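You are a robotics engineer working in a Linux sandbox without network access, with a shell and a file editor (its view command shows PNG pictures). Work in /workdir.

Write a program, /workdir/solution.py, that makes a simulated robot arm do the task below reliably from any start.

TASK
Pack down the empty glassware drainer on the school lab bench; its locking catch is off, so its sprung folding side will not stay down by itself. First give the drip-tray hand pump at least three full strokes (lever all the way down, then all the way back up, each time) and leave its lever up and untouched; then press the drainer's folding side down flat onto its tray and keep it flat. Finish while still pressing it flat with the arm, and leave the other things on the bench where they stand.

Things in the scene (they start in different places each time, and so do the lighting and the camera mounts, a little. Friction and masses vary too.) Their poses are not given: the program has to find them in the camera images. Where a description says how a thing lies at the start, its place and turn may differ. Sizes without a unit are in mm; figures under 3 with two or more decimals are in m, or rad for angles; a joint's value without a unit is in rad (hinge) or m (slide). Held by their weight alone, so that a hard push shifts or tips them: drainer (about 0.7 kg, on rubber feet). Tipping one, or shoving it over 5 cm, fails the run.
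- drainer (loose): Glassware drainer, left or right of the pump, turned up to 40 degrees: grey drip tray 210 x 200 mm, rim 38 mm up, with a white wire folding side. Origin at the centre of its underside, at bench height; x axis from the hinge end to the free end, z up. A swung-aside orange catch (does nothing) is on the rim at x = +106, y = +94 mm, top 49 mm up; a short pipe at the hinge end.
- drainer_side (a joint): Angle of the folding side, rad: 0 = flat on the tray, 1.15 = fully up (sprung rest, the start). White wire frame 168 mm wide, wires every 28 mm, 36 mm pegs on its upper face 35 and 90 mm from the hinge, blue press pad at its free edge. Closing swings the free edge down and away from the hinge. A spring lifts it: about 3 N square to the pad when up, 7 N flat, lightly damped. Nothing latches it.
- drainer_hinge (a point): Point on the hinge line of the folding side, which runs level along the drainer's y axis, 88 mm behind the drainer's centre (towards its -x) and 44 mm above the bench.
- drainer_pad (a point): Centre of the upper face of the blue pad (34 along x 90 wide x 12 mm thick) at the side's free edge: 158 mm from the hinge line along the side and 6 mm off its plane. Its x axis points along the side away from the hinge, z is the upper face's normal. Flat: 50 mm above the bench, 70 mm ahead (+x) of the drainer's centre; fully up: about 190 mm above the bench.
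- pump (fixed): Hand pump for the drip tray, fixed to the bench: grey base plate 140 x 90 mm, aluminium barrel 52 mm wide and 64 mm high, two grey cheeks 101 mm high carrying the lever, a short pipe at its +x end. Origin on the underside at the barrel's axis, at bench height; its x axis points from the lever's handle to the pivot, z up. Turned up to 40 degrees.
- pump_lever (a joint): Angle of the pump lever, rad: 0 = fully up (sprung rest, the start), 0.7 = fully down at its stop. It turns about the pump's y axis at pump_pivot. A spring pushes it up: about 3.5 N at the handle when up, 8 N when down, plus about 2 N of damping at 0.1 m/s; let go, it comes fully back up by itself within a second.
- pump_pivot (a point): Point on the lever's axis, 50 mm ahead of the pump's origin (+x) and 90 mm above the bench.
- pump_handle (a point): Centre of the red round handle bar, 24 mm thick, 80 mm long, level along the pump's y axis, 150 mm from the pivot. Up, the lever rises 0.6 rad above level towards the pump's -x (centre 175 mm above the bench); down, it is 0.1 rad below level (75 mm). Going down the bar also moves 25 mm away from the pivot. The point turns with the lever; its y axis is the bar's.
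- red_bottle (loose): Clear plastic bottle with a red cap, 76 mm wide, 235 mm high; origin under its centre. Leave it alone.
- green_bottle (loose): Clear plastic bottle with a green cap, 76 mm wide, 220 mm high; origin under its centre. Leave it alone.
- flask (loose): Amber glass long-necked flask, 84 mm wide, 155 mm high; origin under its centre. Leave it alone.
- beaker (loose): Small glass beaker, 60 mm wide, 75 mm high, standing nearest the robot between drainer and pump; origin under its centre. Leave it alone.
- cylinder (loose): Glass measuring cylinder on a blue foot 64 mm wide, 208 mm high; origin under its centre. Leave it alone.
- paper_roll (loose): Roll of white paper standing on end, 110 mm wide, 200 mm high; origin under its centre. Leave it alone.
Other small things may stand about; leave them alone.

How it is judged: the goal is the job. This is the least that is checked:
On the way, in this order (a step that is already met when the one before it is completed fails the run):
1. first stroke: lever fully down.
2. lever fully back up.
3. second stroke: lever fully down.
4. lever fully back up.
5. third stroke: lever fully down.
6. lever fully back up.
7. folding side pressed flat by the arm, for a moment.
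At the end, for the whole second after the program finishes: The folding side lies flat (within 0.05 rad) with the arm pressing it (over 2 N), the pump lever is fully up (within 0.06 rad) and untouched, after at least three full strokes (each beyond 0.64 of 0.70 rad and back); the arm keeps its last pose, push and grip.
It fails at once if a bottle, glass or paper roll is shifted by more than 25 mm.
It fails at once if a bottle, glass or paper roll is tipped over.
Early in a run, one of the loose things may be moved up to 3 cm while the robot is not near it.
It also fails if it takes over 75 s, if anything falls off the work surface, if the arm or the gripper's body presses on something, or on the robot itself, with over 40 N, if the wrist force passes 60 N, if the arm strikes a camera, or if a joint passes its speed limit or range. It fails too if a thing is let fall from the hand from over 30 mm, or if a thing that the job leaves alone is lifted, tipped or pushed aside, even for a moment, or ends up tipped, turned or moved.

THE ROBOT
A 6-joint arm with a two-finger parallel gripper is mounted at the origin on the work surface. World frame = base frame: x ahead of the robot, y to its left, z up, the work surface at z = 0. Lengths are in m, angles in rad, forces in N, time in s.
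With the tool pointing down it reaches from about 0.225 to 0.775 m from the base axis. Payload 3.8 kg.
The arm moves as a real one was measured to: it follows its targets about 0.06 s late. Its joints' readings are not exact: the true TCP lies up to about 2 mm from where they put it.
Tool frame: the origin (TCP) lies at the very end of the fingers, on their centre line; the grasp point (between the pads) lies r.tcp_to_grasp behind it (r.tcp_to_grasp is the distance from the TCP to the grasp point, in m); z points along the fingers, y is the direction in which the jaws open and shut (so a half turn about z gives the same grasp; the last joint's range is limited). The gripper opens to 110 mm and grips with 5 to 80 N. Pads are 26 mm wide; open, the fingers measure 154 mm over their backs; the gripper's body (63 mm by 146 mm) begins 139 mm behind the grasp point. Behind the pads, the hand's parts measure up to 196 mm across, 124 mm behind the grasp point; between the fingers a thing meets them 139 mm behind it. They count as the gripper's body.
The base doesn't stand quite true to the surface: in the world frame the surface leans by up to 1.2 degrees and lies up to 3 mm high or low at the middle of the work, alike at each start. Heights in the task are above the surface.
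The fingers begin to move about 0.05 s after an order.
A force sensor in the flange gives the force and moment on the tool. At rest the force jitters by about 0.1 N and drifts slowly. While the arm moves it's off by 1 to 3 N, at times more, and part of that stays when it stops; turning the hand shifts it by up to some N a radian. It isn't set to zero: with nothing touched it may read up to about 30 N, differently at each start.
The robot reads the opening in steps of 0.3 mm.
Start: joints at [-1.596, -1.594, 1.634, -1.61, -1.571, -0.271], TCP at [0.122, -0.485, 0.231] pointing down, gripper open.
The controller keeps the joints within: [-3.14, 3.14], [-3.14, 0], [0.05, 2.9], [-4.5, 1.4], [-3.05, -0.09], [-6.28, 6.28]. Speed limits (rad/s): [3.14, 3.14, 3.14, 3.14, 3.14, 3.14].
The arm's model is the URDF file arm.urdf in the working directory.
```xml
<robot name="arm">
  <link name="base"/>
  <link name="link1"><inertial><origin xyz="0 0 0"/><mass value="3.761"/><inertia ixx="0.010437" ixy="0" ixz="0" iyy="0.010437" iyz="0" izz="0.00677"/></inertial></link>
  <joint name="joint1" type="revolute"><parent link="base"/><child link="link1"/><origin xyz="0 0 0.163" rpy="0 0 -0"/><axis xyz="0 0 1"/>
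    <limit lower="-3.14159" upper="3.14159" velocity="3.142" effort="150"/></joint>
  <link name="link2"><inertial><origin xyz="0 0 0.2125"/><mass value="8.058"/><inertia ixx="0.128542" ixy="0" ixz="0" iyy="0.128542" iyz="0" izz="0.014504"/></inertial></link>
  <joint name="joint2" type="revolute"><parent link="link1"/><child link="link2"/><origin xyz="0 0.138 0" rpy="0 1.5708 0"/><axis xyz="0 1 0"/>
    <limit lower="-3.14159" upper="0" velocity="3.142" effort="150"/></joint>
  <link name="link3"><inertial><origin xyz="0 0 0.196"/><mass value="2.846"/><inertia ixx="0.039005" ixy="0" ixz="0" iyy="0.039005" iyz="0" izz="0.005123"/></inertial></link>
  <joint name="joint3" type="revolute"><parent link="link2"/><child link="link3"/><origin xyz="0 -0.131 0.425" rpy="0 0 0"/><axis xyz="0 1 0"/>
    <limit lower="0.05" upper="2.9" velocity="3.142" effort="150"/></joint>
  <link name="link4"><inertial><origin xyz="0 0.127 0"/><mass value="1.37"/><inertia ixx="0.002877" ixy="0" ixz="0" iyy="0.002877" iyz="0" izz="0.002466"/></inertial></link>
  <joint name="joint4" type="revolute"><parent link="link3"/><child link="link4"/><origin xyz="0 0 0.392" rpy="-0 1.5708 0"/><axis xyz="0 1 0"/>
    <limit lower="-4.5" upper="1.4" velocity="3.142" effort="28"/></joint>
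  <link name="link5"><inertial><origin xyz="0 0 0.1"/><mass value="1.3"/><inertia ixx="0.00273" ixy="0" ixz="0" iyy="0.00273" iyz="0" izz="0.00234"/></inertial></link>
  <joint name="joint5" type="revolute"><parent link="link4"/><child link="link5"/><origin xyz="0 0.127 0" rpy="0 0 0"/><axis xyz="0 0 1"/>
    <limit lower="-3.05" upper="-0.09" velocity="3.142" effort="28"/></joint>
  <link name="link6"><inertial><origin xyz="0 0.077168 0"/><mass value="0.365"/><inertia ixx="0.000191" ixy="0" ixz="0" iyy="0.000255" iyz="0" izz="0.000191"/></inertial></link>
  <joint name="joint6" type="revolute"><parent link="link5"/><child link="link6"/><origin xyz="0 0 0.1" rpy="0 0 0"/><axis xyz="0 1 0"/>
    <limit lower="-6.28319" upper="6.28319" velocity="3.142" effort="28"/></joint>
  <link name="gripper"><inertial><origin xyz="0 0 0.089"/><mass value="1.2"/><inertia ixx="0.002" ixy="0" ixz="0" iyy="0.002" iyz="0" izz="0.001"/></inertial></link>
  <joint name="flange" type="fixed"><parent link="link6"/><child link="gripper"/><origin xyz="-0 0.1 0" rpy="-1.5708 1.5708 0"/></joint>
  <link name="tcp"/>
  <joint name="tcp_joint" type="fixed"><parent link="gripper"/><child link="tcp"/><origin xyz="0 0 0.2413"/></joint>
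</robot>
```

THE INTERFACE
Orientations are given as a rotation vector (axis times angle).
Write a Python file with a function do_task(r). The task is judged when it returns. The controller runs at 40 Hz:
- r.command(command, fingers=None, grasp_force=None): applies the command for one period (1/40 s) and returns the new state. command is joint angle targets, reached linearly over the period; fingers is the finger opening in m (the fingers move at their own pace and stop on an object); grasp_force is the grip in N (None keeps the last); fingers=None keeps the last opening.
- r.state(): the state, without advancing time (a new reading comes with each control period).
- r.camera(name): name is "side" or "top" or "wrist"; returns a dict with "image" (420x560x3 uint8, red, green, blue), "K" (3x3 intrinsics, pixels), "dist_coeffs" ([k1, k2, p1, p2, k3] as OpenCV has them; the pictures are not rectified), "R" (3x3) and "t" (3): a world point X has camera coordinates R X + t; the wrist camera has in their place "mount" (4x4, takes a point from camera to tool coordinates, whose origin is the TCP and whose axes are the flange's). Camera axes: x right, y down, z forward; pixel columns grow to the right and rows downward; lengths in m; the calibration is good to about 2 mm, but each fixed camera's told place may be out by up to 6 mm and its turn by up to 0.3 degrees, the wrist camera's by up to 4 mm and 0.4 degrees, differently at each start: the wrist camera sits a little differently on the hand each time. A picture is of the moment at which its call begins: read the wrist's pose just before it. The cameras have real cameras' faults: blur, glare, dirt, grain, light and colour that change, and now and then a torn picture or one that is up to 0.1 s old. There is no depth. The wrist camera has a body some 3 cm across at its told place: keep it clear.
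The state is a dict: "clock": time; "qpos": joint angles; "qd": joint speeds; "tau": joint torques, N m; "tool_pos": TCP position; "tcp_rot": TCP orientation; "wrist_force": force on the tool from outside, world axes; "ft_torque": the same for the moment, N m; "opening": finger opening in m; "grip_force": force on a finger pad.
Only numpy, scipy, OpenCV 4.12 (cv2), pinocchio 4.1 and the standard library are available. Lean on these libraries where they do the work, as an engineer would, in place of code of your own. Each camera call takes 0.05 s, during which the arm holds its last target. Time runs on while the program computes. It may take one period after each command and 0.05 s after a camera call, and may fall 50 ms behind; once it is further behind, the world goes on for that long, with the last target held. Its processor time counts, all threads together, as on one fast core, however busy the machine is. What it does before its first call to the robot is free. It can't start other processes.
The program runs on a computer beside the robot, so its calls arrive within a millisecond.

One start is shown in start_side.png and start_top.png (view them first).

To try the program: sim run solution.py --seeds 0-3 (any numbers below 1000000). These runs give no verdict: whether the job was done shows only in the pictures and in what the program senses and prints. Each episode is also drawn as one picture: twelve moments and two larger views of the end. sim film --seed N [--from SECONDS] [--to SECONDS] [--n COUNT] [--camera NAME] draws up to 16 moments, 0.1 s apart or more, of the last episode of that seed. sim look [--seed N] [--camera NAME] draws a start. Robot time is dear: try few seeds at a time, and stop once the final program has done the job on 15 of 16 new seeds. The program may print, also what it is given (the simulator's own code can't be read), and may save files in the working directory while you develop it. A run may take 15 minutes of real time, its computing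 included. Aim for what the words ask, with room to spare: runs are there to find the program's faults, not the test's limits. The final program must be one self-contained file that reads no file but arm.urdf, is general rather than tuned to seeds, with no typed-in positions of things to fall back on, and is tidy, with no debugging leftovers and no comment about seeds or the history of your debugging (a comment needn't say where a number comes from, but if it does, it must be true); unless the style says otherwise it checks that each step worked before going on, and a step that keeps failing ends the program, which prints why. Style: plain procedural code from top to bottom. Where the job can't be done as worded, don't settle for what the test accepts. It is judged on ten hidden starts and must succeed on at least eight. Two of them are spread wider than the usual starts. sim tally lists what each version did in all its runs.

View /workdir/start_side.png

View /workdir/start_top.png

```bash
cd /workdir; ls -la; sim --help; nproc; python3 -c "import matplotlib; print(1)"
```

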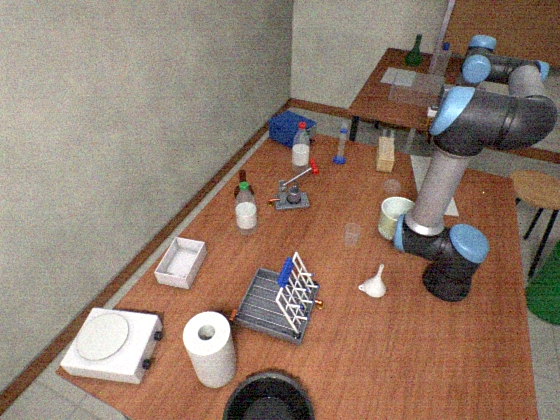

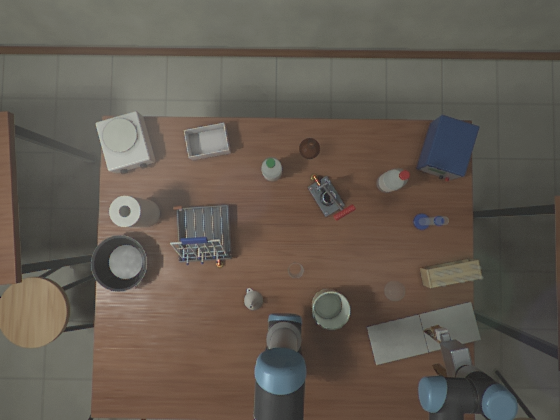

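```text
total 768
drwxr-xr-x  3 agent agent   4096 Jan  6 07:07 .
drwxr-xr-x 23 root  root    4096 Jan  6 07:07 ..
-rw-r--r--  1 agent agent   2853 Jan  1  1970 arm.urdf
drwxr-xr-x  2 agent agent   4096 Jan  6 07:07 pics
-rw-r--r--  1 agent agent 488693 Jan  1  1970 start_side.png
-rw-r--r--  1 agent agent 276928 Jan  1  1970 start_top.png
usage: sim [-h] {run,look,film,tally} ...

positional arguments:
  {run,look,film,tally}

options:
  -h, --help            show this help message and exit
4
Traceback (most recent call last):
  File "<string>", line 1, in <module>
    import matplotlib; print(1)
    ^^^^^^^^^^^^^^^^^
ModuleNotFoundError: No module named 'matplotlib'
```

```bash
cd /workdir; for c in run look film tally; do sim $c --help; done; ls pics; for s in 1 2 3 4 5 6; do sim look --seed $s --camera top; done; sim look --seed 1 --camera wrist; ls pics
```

```text
usage: sim run [-h] [--seeds SEEDS] [--film] program

positional arguments:
  program

options:
  -h, --help     show this help message and exit
  --seeds SEEDS
  --film
usage: sim look [-h] [--seed SEED] [--camera CAMERA]

options:
  -h, --help       show this help message and exit
  --seed SEED
  --camera CAMERA
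usage: sim film [-h] [--seed SEED] [--from START] [--to STOP] [--n N]
                [--camera CAMERA]

options:
  -h, --help       show this help message and exit
  --seed SEED
  --from START
  --to STOP
  --n N
  --camera CAMERA
usage: sim tally [-h] [program]

positional arguments:
  program

options:
  -h, --help  show this help message and exit
picture: /workdir/pics/look_1.png
picture: /workdir/pics/look_2.png
picture: /workdir/pics/look_3.png
picture: /workdir/pics/look_4.png
picture: /workdir/pics/look_5.png
picture: /workdir/pics/look_6.png
picture: /workdir/pics/look_7.png
look_1.png
look_2.png
look_3.png
look_4.png
look_5.png
look_6.png
look_7.png
```

```bash
cd /workdir; python3 -c "
import cv2,numpy as np
I=[cv2.imread(f'pics/look_{i}.png') for i in range(1,8)]
print([i.shape for i in I])
cv2.imwrite('m.png',np.vstack([np.hstack(I[:3]),np.hstack(I[3:6])]))"
```

View /workdir/m.png

View /workdir/pics/look_7.png

```text
[(420, 560, 3), (420, 560, 3), (420, 560, 3), (420, 560, 3), (420, 560, 3), (420, 560, 3), (420, 560, 3)]
```

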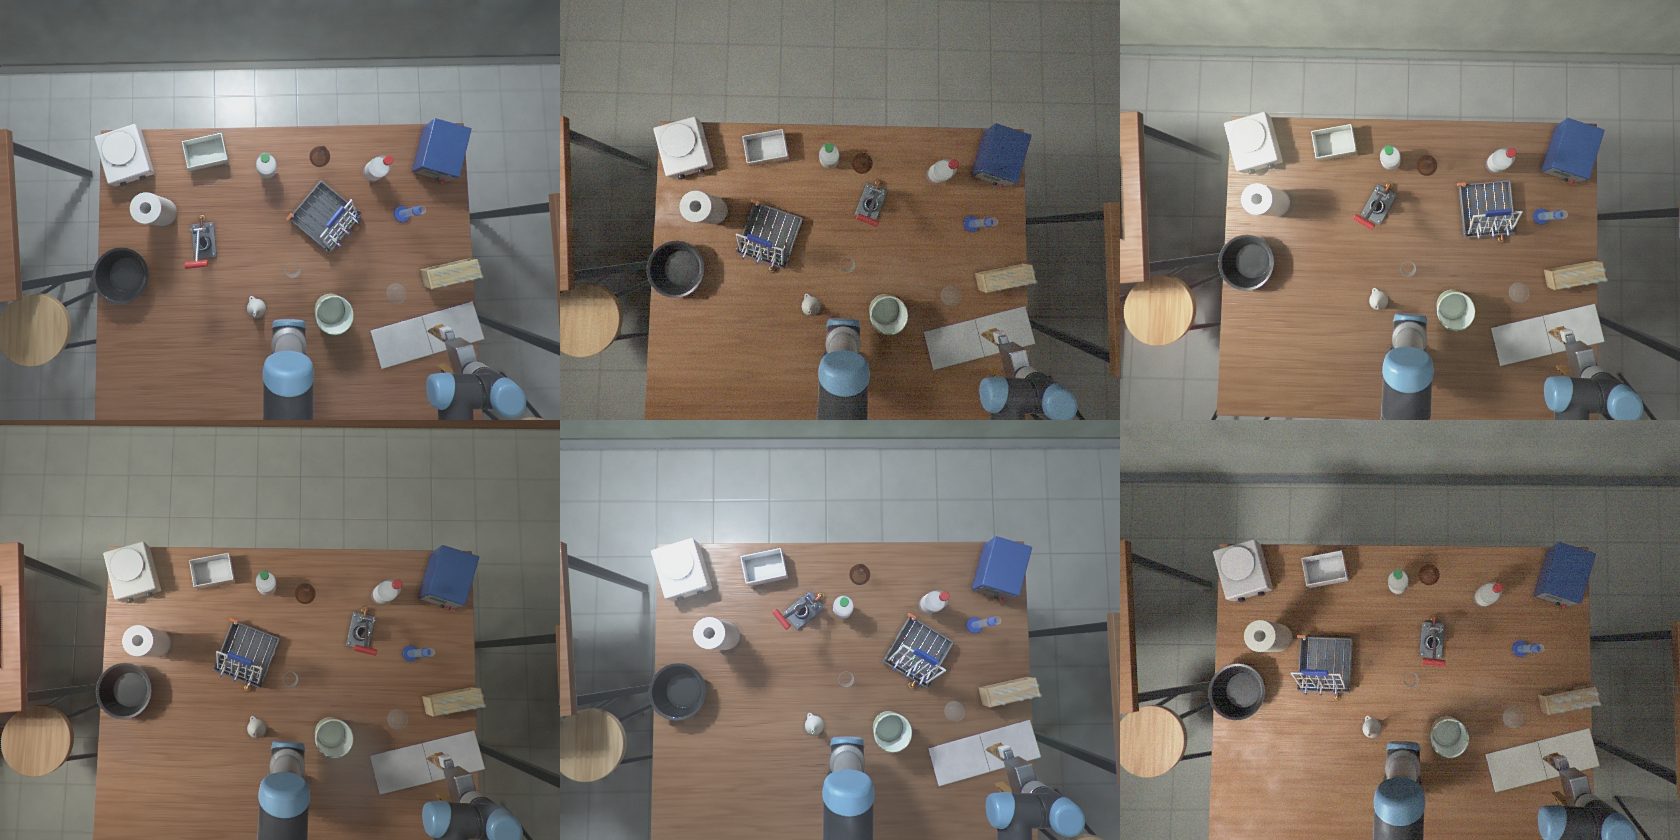

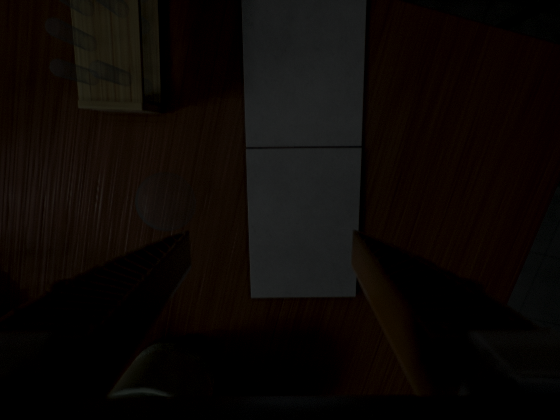

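```bash
cd /workdir; mkdir -p d; cat > g0.py <<'E'
import numpy as np, pickle, time, os
def do_task(r):
    np.set_printoptions(precision=4,suppress=True)
    s=r.state(); print(s, r.tcp_to_grasp)
    out={'s':s}
    for n in ['top','side','wrist']:
        out[n]=[r.camera(n) for i in range(3)]
        print(n,{k:v for k,v in out[n][0].items() if k!='image'})
    pickle.dump(out,open('d/g0_%d.pk'%len(os.listdir('d')),'wb'))
E
sim run g0.py --seeds 1; ls d
```

```text
seed 1: ran (1.75 s)
  peaks (forces smoothed over 0.04 s; joint_speed as a share of its limit): {'wrist_N': 0.03, 'joint_speed': 0.0}
  printed:
    {'clock': 0.0, 'qpos': array([-1.5963, -1.5943,  1.6338, -1.6103, -1.5708, -0.2713]), 'qd': array([-0.0009,  0.0004, -0.0034,  0.0002,  0.0031,  0.0035]), 'tau': array([ -0.01  , -23.154 , -24.575 ,  -2.8621,   0.0412,   0.0276]), 'tool_pos': array([ 0.1217, -0.485 ,  0.2311]), 'tcp_rot': array([-1.9324, -2.477 ,  0.    ]), 'wrist_force': array([ 1.1059, -7.7261, -3.417 ]), 'ft_torque': array([-0.0886,  0.0026, -0.022 ]), 'grip_force': 0.0, 'opening': 0.11040799999999999} 0.0189
    top {'K': array([[361.7483,   0.    , 279.5   ],
           [  0.    , 361.7483, 209.5   ],
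           [  0.    ,   0.    ,   1.    ]]), 'dist_coeffs': array([-0.,  0.,  0.,  0.,  0.]), 'R': array([[-0.0202, -0.9998, -0.0092],
           [-0.9967,  0.0208, -0.0788],
           [ 0.0789,  0.0075, -0.9969]]), 't': array([0.0407, 0.5967, 1.4105])}
    side {'K': array([[341.2937,   0.    , 281.1888],
           [  0.    , 340.9525, 210.3487],
           [  0.    ,   0.    ,   1.    ]]), 'dist_coeffs': array([-0.0533,  0.0613,  0.0001,  0.0002, -0.0203]), 'R': array([[-0.9238, -0.3825, -0.0164],
           [-0.2449,  0.6232, -0.7427],
           [ 0.2943, -0.6821, -0.6694]]), 't': array([0.5572, 0.2247, 1.1438])}
    wrist {'K': array([[343.9625,   0.    , 281.4513],
           [  0.    , 343.5337, 210.8125],
           [  0.    ,   0.    ,   1.    ]]), 'dist_coeffs': array([-0.0536,  0.0594, -0.0008, -0.    , -0.0202]), 'mount': array([[-0.0003,  0.9728,  0.2316, -0.0778],
           [-1.    , -0.0003, -0.0001, -0.0034],
           [-0.0001, -0.2316,  0.9728, -0.2203],
           [ 0.    ,  0.    ,  0.    ,  1.    ]])}
1 run
g0_0.pk
```

```bash
cd /workdir; sim run g0.py --seeds 2-7 | grep -E "^seed"; cat > v.py <<'E'
import pickle,cv2,numpy as np,glob
rows=[]
for f in sorted(glob.glob('d/g0_*'))[:6]:
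    d=pickle.load(open(f,'rb'))
    rows.append([d[n][1]['image'][...,::-1] for n in ['side','wrist']])
    print([[int(c['image'].mean()) for c in d[n]] for n in ['top','side','wrist']], -d['top'][0]['R'].T@d['top'][0]['t'],-d['side'][0]['R'].T@d['side'][0]['t'])
cv2.imwrite('m.png',np.vstack([np.hstack(rows[i]+rows[i+1]) for i in (0,2,4)]))
E
python3 v.py
```

View /workdir/m.png

```text
seed 2: ran (1.75 s)
seed 3: ran (1.75 s)
seed 4: ran (1.75 s)
seed 5: ran (1.75 s)
seed 6: ran (1.75 s)
seed 7: ran (1.75 s)
[[116, 121, 116], [97, 96, 98], [10, 7, 9]] [0.48416594 0.01763361 1.45343452] [0.23319217 0.8532831  0.94169522]
[[123, 123, 123], [121, 121, 121], [48, 49, 47]] [0.5086406  0.01775177 1.45959366] [0.21313758 0.86289442 0.92808288]
[[103, 102, 107], [108, 108, 102], [105, 101, 107]] [0.48523042 0.00450968 1.45673832] [0.24886163 0.82604926 0.95602788]
[[99, 94, 96], [137, 136, 135], [92, 98, 96]] [0.49560877 0.03455531 1.45882162] [0.2295203  0.85707754 0.96348543]
[[126, 129, 125], [188, 188, 190], [7, 7, 7]] [0.49409684 0.02953271 1.44454586] [0.216231   0.84993783 0.94716201]
[[103, 98, 103], [80, 79, 79], [103, 99, 104]] [0.52126922 0.0035205  1.44672311] [0.23377447 0.83952382 0.94045044]
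```

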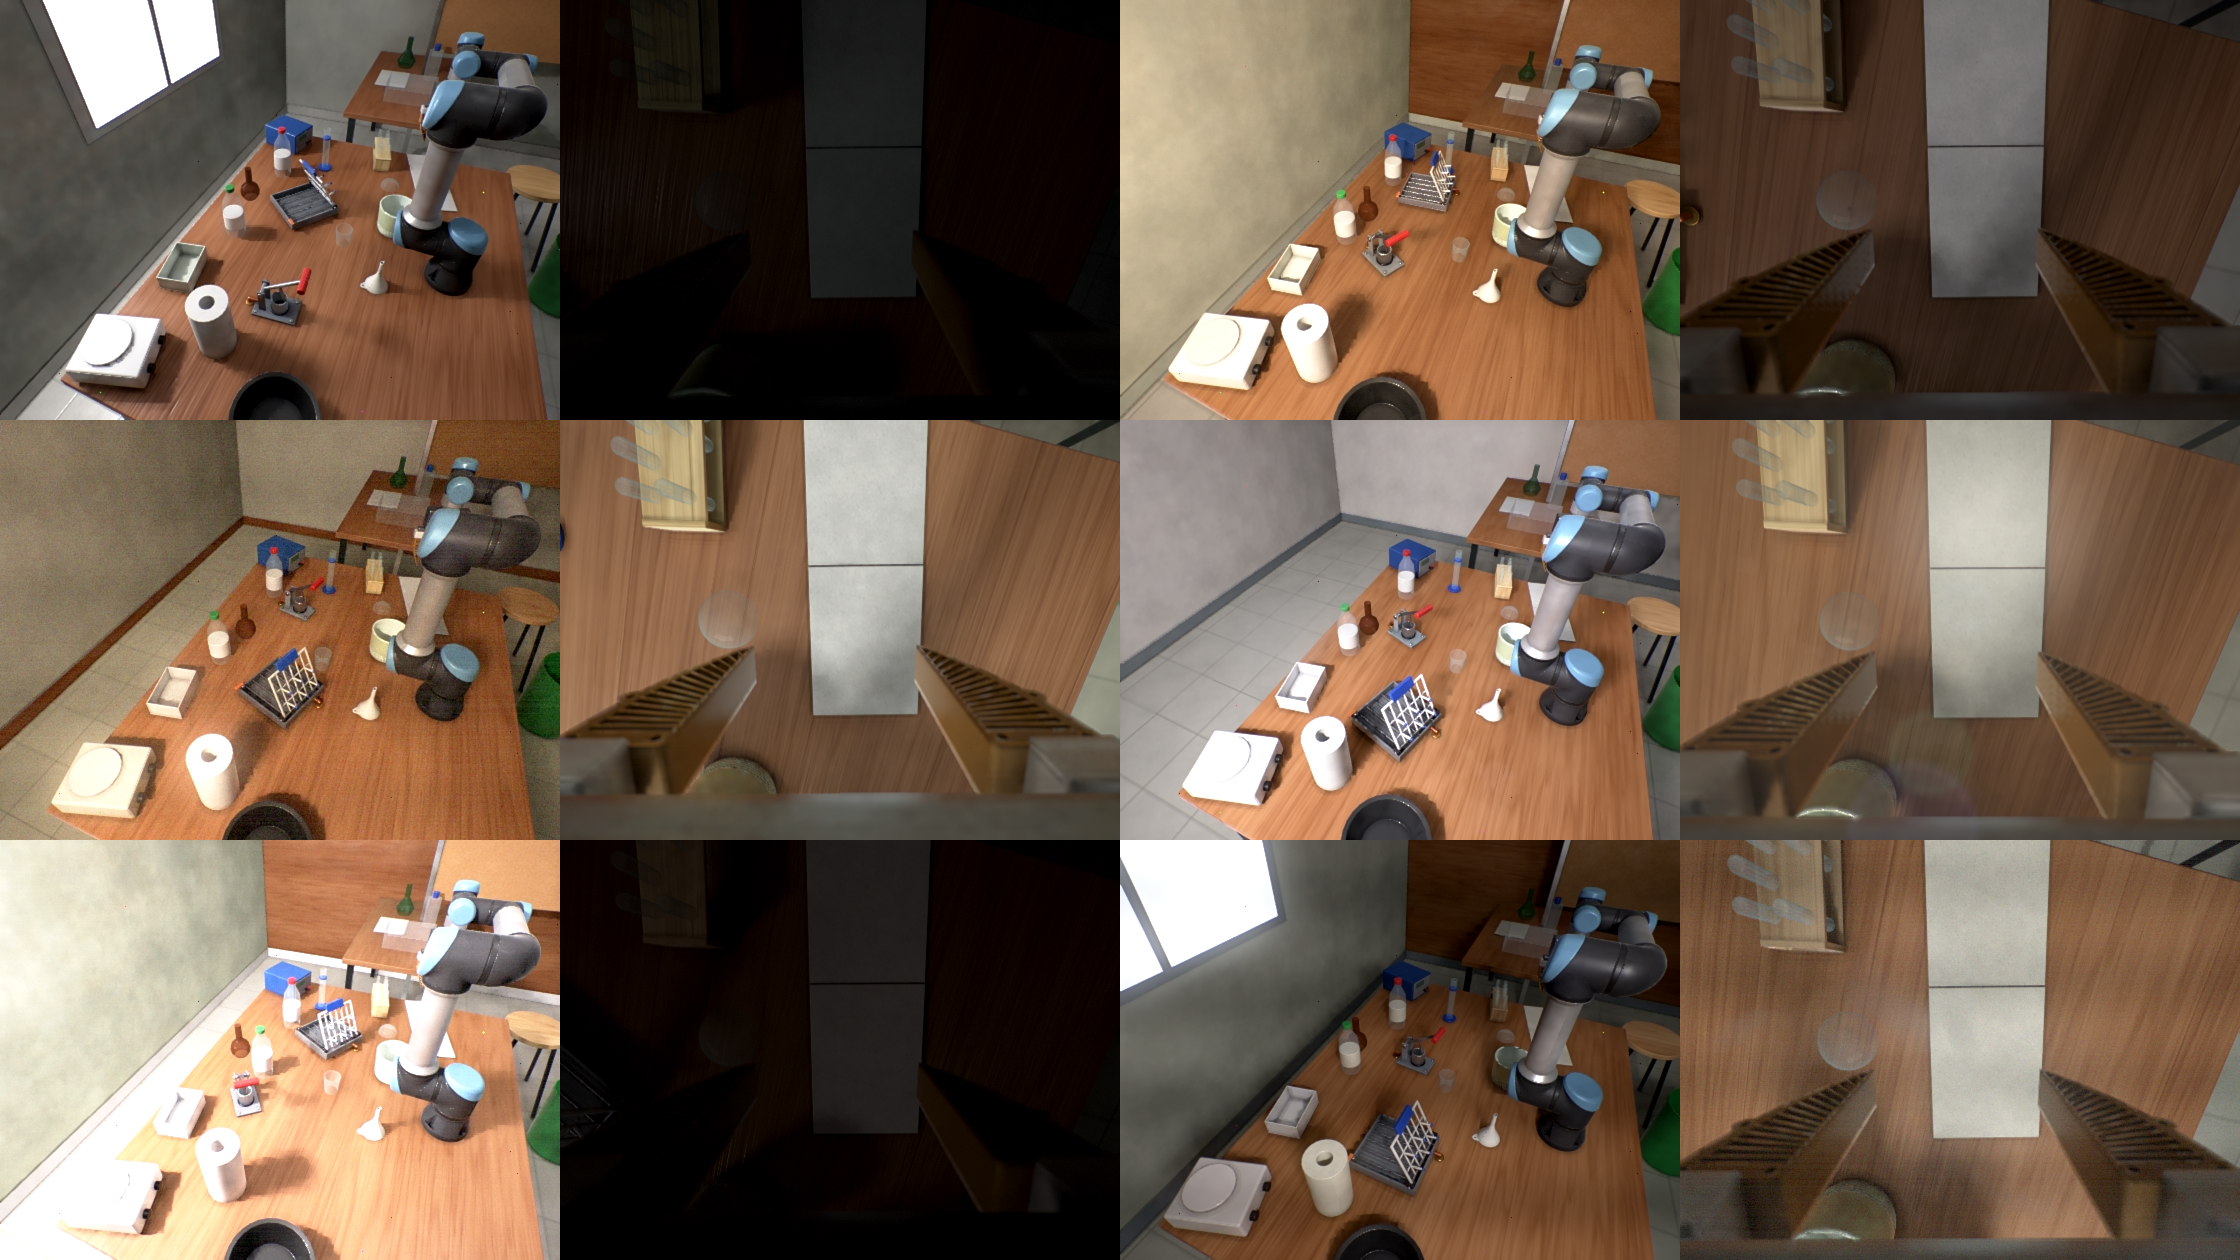

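```bash
cd /workdir; cat > base.py <<'E'
import cv2
import numpy as np
import pinocchio as pin
from scipy.spatial.transform import Rotation
cv2.setNumThreads(1)
DT=1/40
MODEL=pin.buildModelFromUrdf('arm.urdf'); DATA=MODEL.createData(); TCP=MODEL.getFrameId('tcp')
def down(yaw):
    c,s=np.cos(yaw),np.sin(yaw)
    return np.array([[c,s,0],[s,-c,0],[0,0,-1.]])
def fk(q):
    pin.framesForwardKinematics(MODEL,DATA,q); return DATA.oMf[TCP].copy()
def ik(q,p,yaw):
    q=q.copy(); R=down(yaw)
    for i in range(30):
        T=fk(q); e=np.r_[p-T.translation,pin.log3(R@T.rotation.T)]
        if np.abs(e).max()<1e-6: return q
        J=pin.computeFrameJacobian(MODEL,DATA,q,TCP,pin.LOCAL_WORLD_ALIGNED)
        q+=np.linalg.solve(J.T@J+1e-6*np.eye(6),J.T@e)
    raise RuntimeError('ik')
def redness(im):
    R,G,B=cv2.split(im.astype(np.float32))
    return (R-np.maximum(G,B)-np.abs(G-B))/(R+15)
def blueness(im):
    R,G,B=cv2.split(im.astype(np.float32))
    return (B-np.maximum(G,R))/(B+15)
def project(c,P):
    return cv2.projectPoints(np.asarray(P,float).reshape(-1,3),cv2.Rodrigues(c['R'])[0],c['t'],c['K'],c['dist_coeffs'])[0].reshape(-1,2)
def coarse(c,f,z,L,W):
    g=.003
    xs=np.arange(.2,.9,g); ys=np.arange(-.6,.6,g)
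    X,Y=np.meshgrid(xs,ys,indexing='ij')
    uv=project(c,np.c_[X.ravel(),Y.ravel(),np.full(X.size,z)]).reshape(*X.shape,2).astype(np.float32)
    S=cv2.remap(np.clip(f(cv2.GaussianBlur(c['image'],(0,0),.7)),0,1),uv,None,cv2.INTER_LINEAR)
    a,b=np.mgrid[-22:23,-22:23]*g
    yaws=np.radians(np.arange(-90,90,7.5)); M=[]
    for y in yaws:
        u=np.abs(a*np.cos(y)+b*np.sin(y)); v=np.abs(-a*np.sin(y)+b*np.cos(y))
        fl=lambda k: cv2.filter2D(S,-1,(k/k.sum()).astype(np.float32))
        ins=(u<W/2)&(v<L/2)
        ring=(u<W/2+.016)&(v<L/2+.016)&~((u<W/2+.004)&(v<L/2+.004))
        sv=-a*np.sin(y)+b*np.cos(y)
        M.append(np.minimum(fl(ins&(sv>L/6)),fl(ins&(sv<-L/6)))-fl(ring))
    M=np.array(M); B=M.max(0); out=[]
    for k in range(3):
        i,j=np.unravel_index(B.argmax(),B.shape)
        out.append((xs[i],ys[j],yaws[M[:,i,j].argmax()],B[i,j]))
        B[np.hypot(X-xs[i],Y-ys[j])<.06]=-1
    return np.array(out)
E
cat > v.py <<'E'
import pickle,glob
from base import *
np.set_printoptions(precision=3,suppress=True,linewidth=200)
for f in sorted(glob.glob('d/g0_*')):
    d=pickle.load(open(f,'rb'));print(f)
    for fn,z,L,W in((redness,.175,.08,.024),(blueness,.187,.09,.024)):
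      for n in ['top','side']:
        print(n,coarse(d[n][0],fn,z,L,W).ravel())
E
python3 v.py
```

```text
d/g0_0.pk
top [ 0.401  0.324  0.131  0.337  0.872 -0.45   0.     0.053  0.878  0.285  0.     0.052]
side [ 0.404  0.315  0.     0.442  0.779 -0.435  0.262  0.176  0.536 -0.201  0.785  0.111]
top [ 0.572 -0.423  0.     0.238  0.554 -0.165  0.916  0.204  0.764 -0.471  1.309  0.145]
side [ 0.56  -0.18   0.785  0.291  0.671 -0.306  0.262  0.219  0.782 -0.339  0.     0.189]
d/g0_1.pk
top [ 0.524  0.165 -0.524  0.386  0.686 -0.6    0.     0.182  0.785 -0.357  0.916  0.057]
side [ 0.527  0.165 -0.524  0.431  0.815 -0.423  0.393  0.317  0.623 -0.396  0.393  0.128]
top [ 0.569 -0.309  0.131  0.265  0.572 -0.486 -0.262  0.163  0.767 -0.486  1.309  0.139]
side [ 0.569 -0.312  0.131  0.287  0.824 -0.384  0.524  0.188  0.677 -0.306  0.262  0.18 ]
d/g0_2.pk
top [ 0.521 -0.27  -0.262  0.375  0.677 -0.6    0.     0.122  0.761 -0.387  0.654  0.055]
side [ 0.527 -0.261 -0.262  0.389  0.785 -0.432  0.393  0.336  0.548 -0.102  0.916  0.112]
top [ 0.485  0.171 -0.393  0.266  0.524 -0.45  -0.262  0.175  0.764 -0.489  1.44   0.11 ]
side [ 0.488  0.171 -0.262  0.37   0.686 -0.324  0.393  0.177  0.788 -0.342  0.     0.155]
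d/g0_3.pk
top [ 0.557 -0.084 -0.262  0.35   0.686 -0.6    0.     0.117  0.752 -0.057  0.     0.083]
side [ 0.56  -0.075 -0.393  0.381  0.788 -0.444  0.393  0.179  0.635 -0.384  0.     0.097]
top [ 0.482  0.297 -0.393  0.268  0.545 -0.483  0.393  0.173  0.728 -0.57  -0.262  0.114]
side [ 0.482  0.297 -0.262  0.399  0.8   -0.327  0.654  0.184  0.692 -0.327  0.393  0.178]
d/g0_4.pk
top [ 0.62   0.222 -0.916  0.299  0.68  -0.6    0.     0.089  0.698 -0.357  0.393  0.044]
side [ 0.617  0.225 -0.785  0.359  0.629 -0.387  0.262  0.135  0.77  -0.003  0.524  0.13 ]
top [ 0.479 -0.282 -0.524  0.287  0.599 -0.483  0.     0.223  0.761 -0.477  1.309  0.165]
side [ 0.479 -0.279 -0.393  0.288  0.749 -0.297  1.309  0.188  0.68  -0.459 -0.262  0.182]
d/g0_5.pk
top [ 0.479 -0.114  0.     0.379  0.686 -0.6    0.     0.146  0.749 -0.336  0.524  0.073]
side [ 0.482 -0.105  0.     0.475  0.773 -0.396  0.524  0.292  0.722  0.03   0.654  0.208]
top [ 0.44   0.3    0.     0.297  0.536 -0.432  0.     0.184  0.722 -0.573 -0.262  0.118]
side [ 0.446  0.303  0.     0.475  0.68  -0.312  0.393  0.262  0.8   -0.345  0.654  0.246]
d/g0_6.pk
top [ 0.548  0.153  0.262  0.396  0.683 -0.6    0.     0.174  0.689 -0.396  0.524  0.057]
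side [ 0.551  0.162  0.131  0.398  0.713 -0.45   0.524  0.245  0.629 -0.393  0.262  0.082]
top [ 0.479 -0.252 -0.654  0.326  0.524 -0.462 -0.262  0.199  0.764 -0.483  1.309  0.132]
side [ 0.488 -0.255 -0.524  0.256  0.734 -0.294  1.309  0.158  0.686 -0.483  0.     0.156]
```

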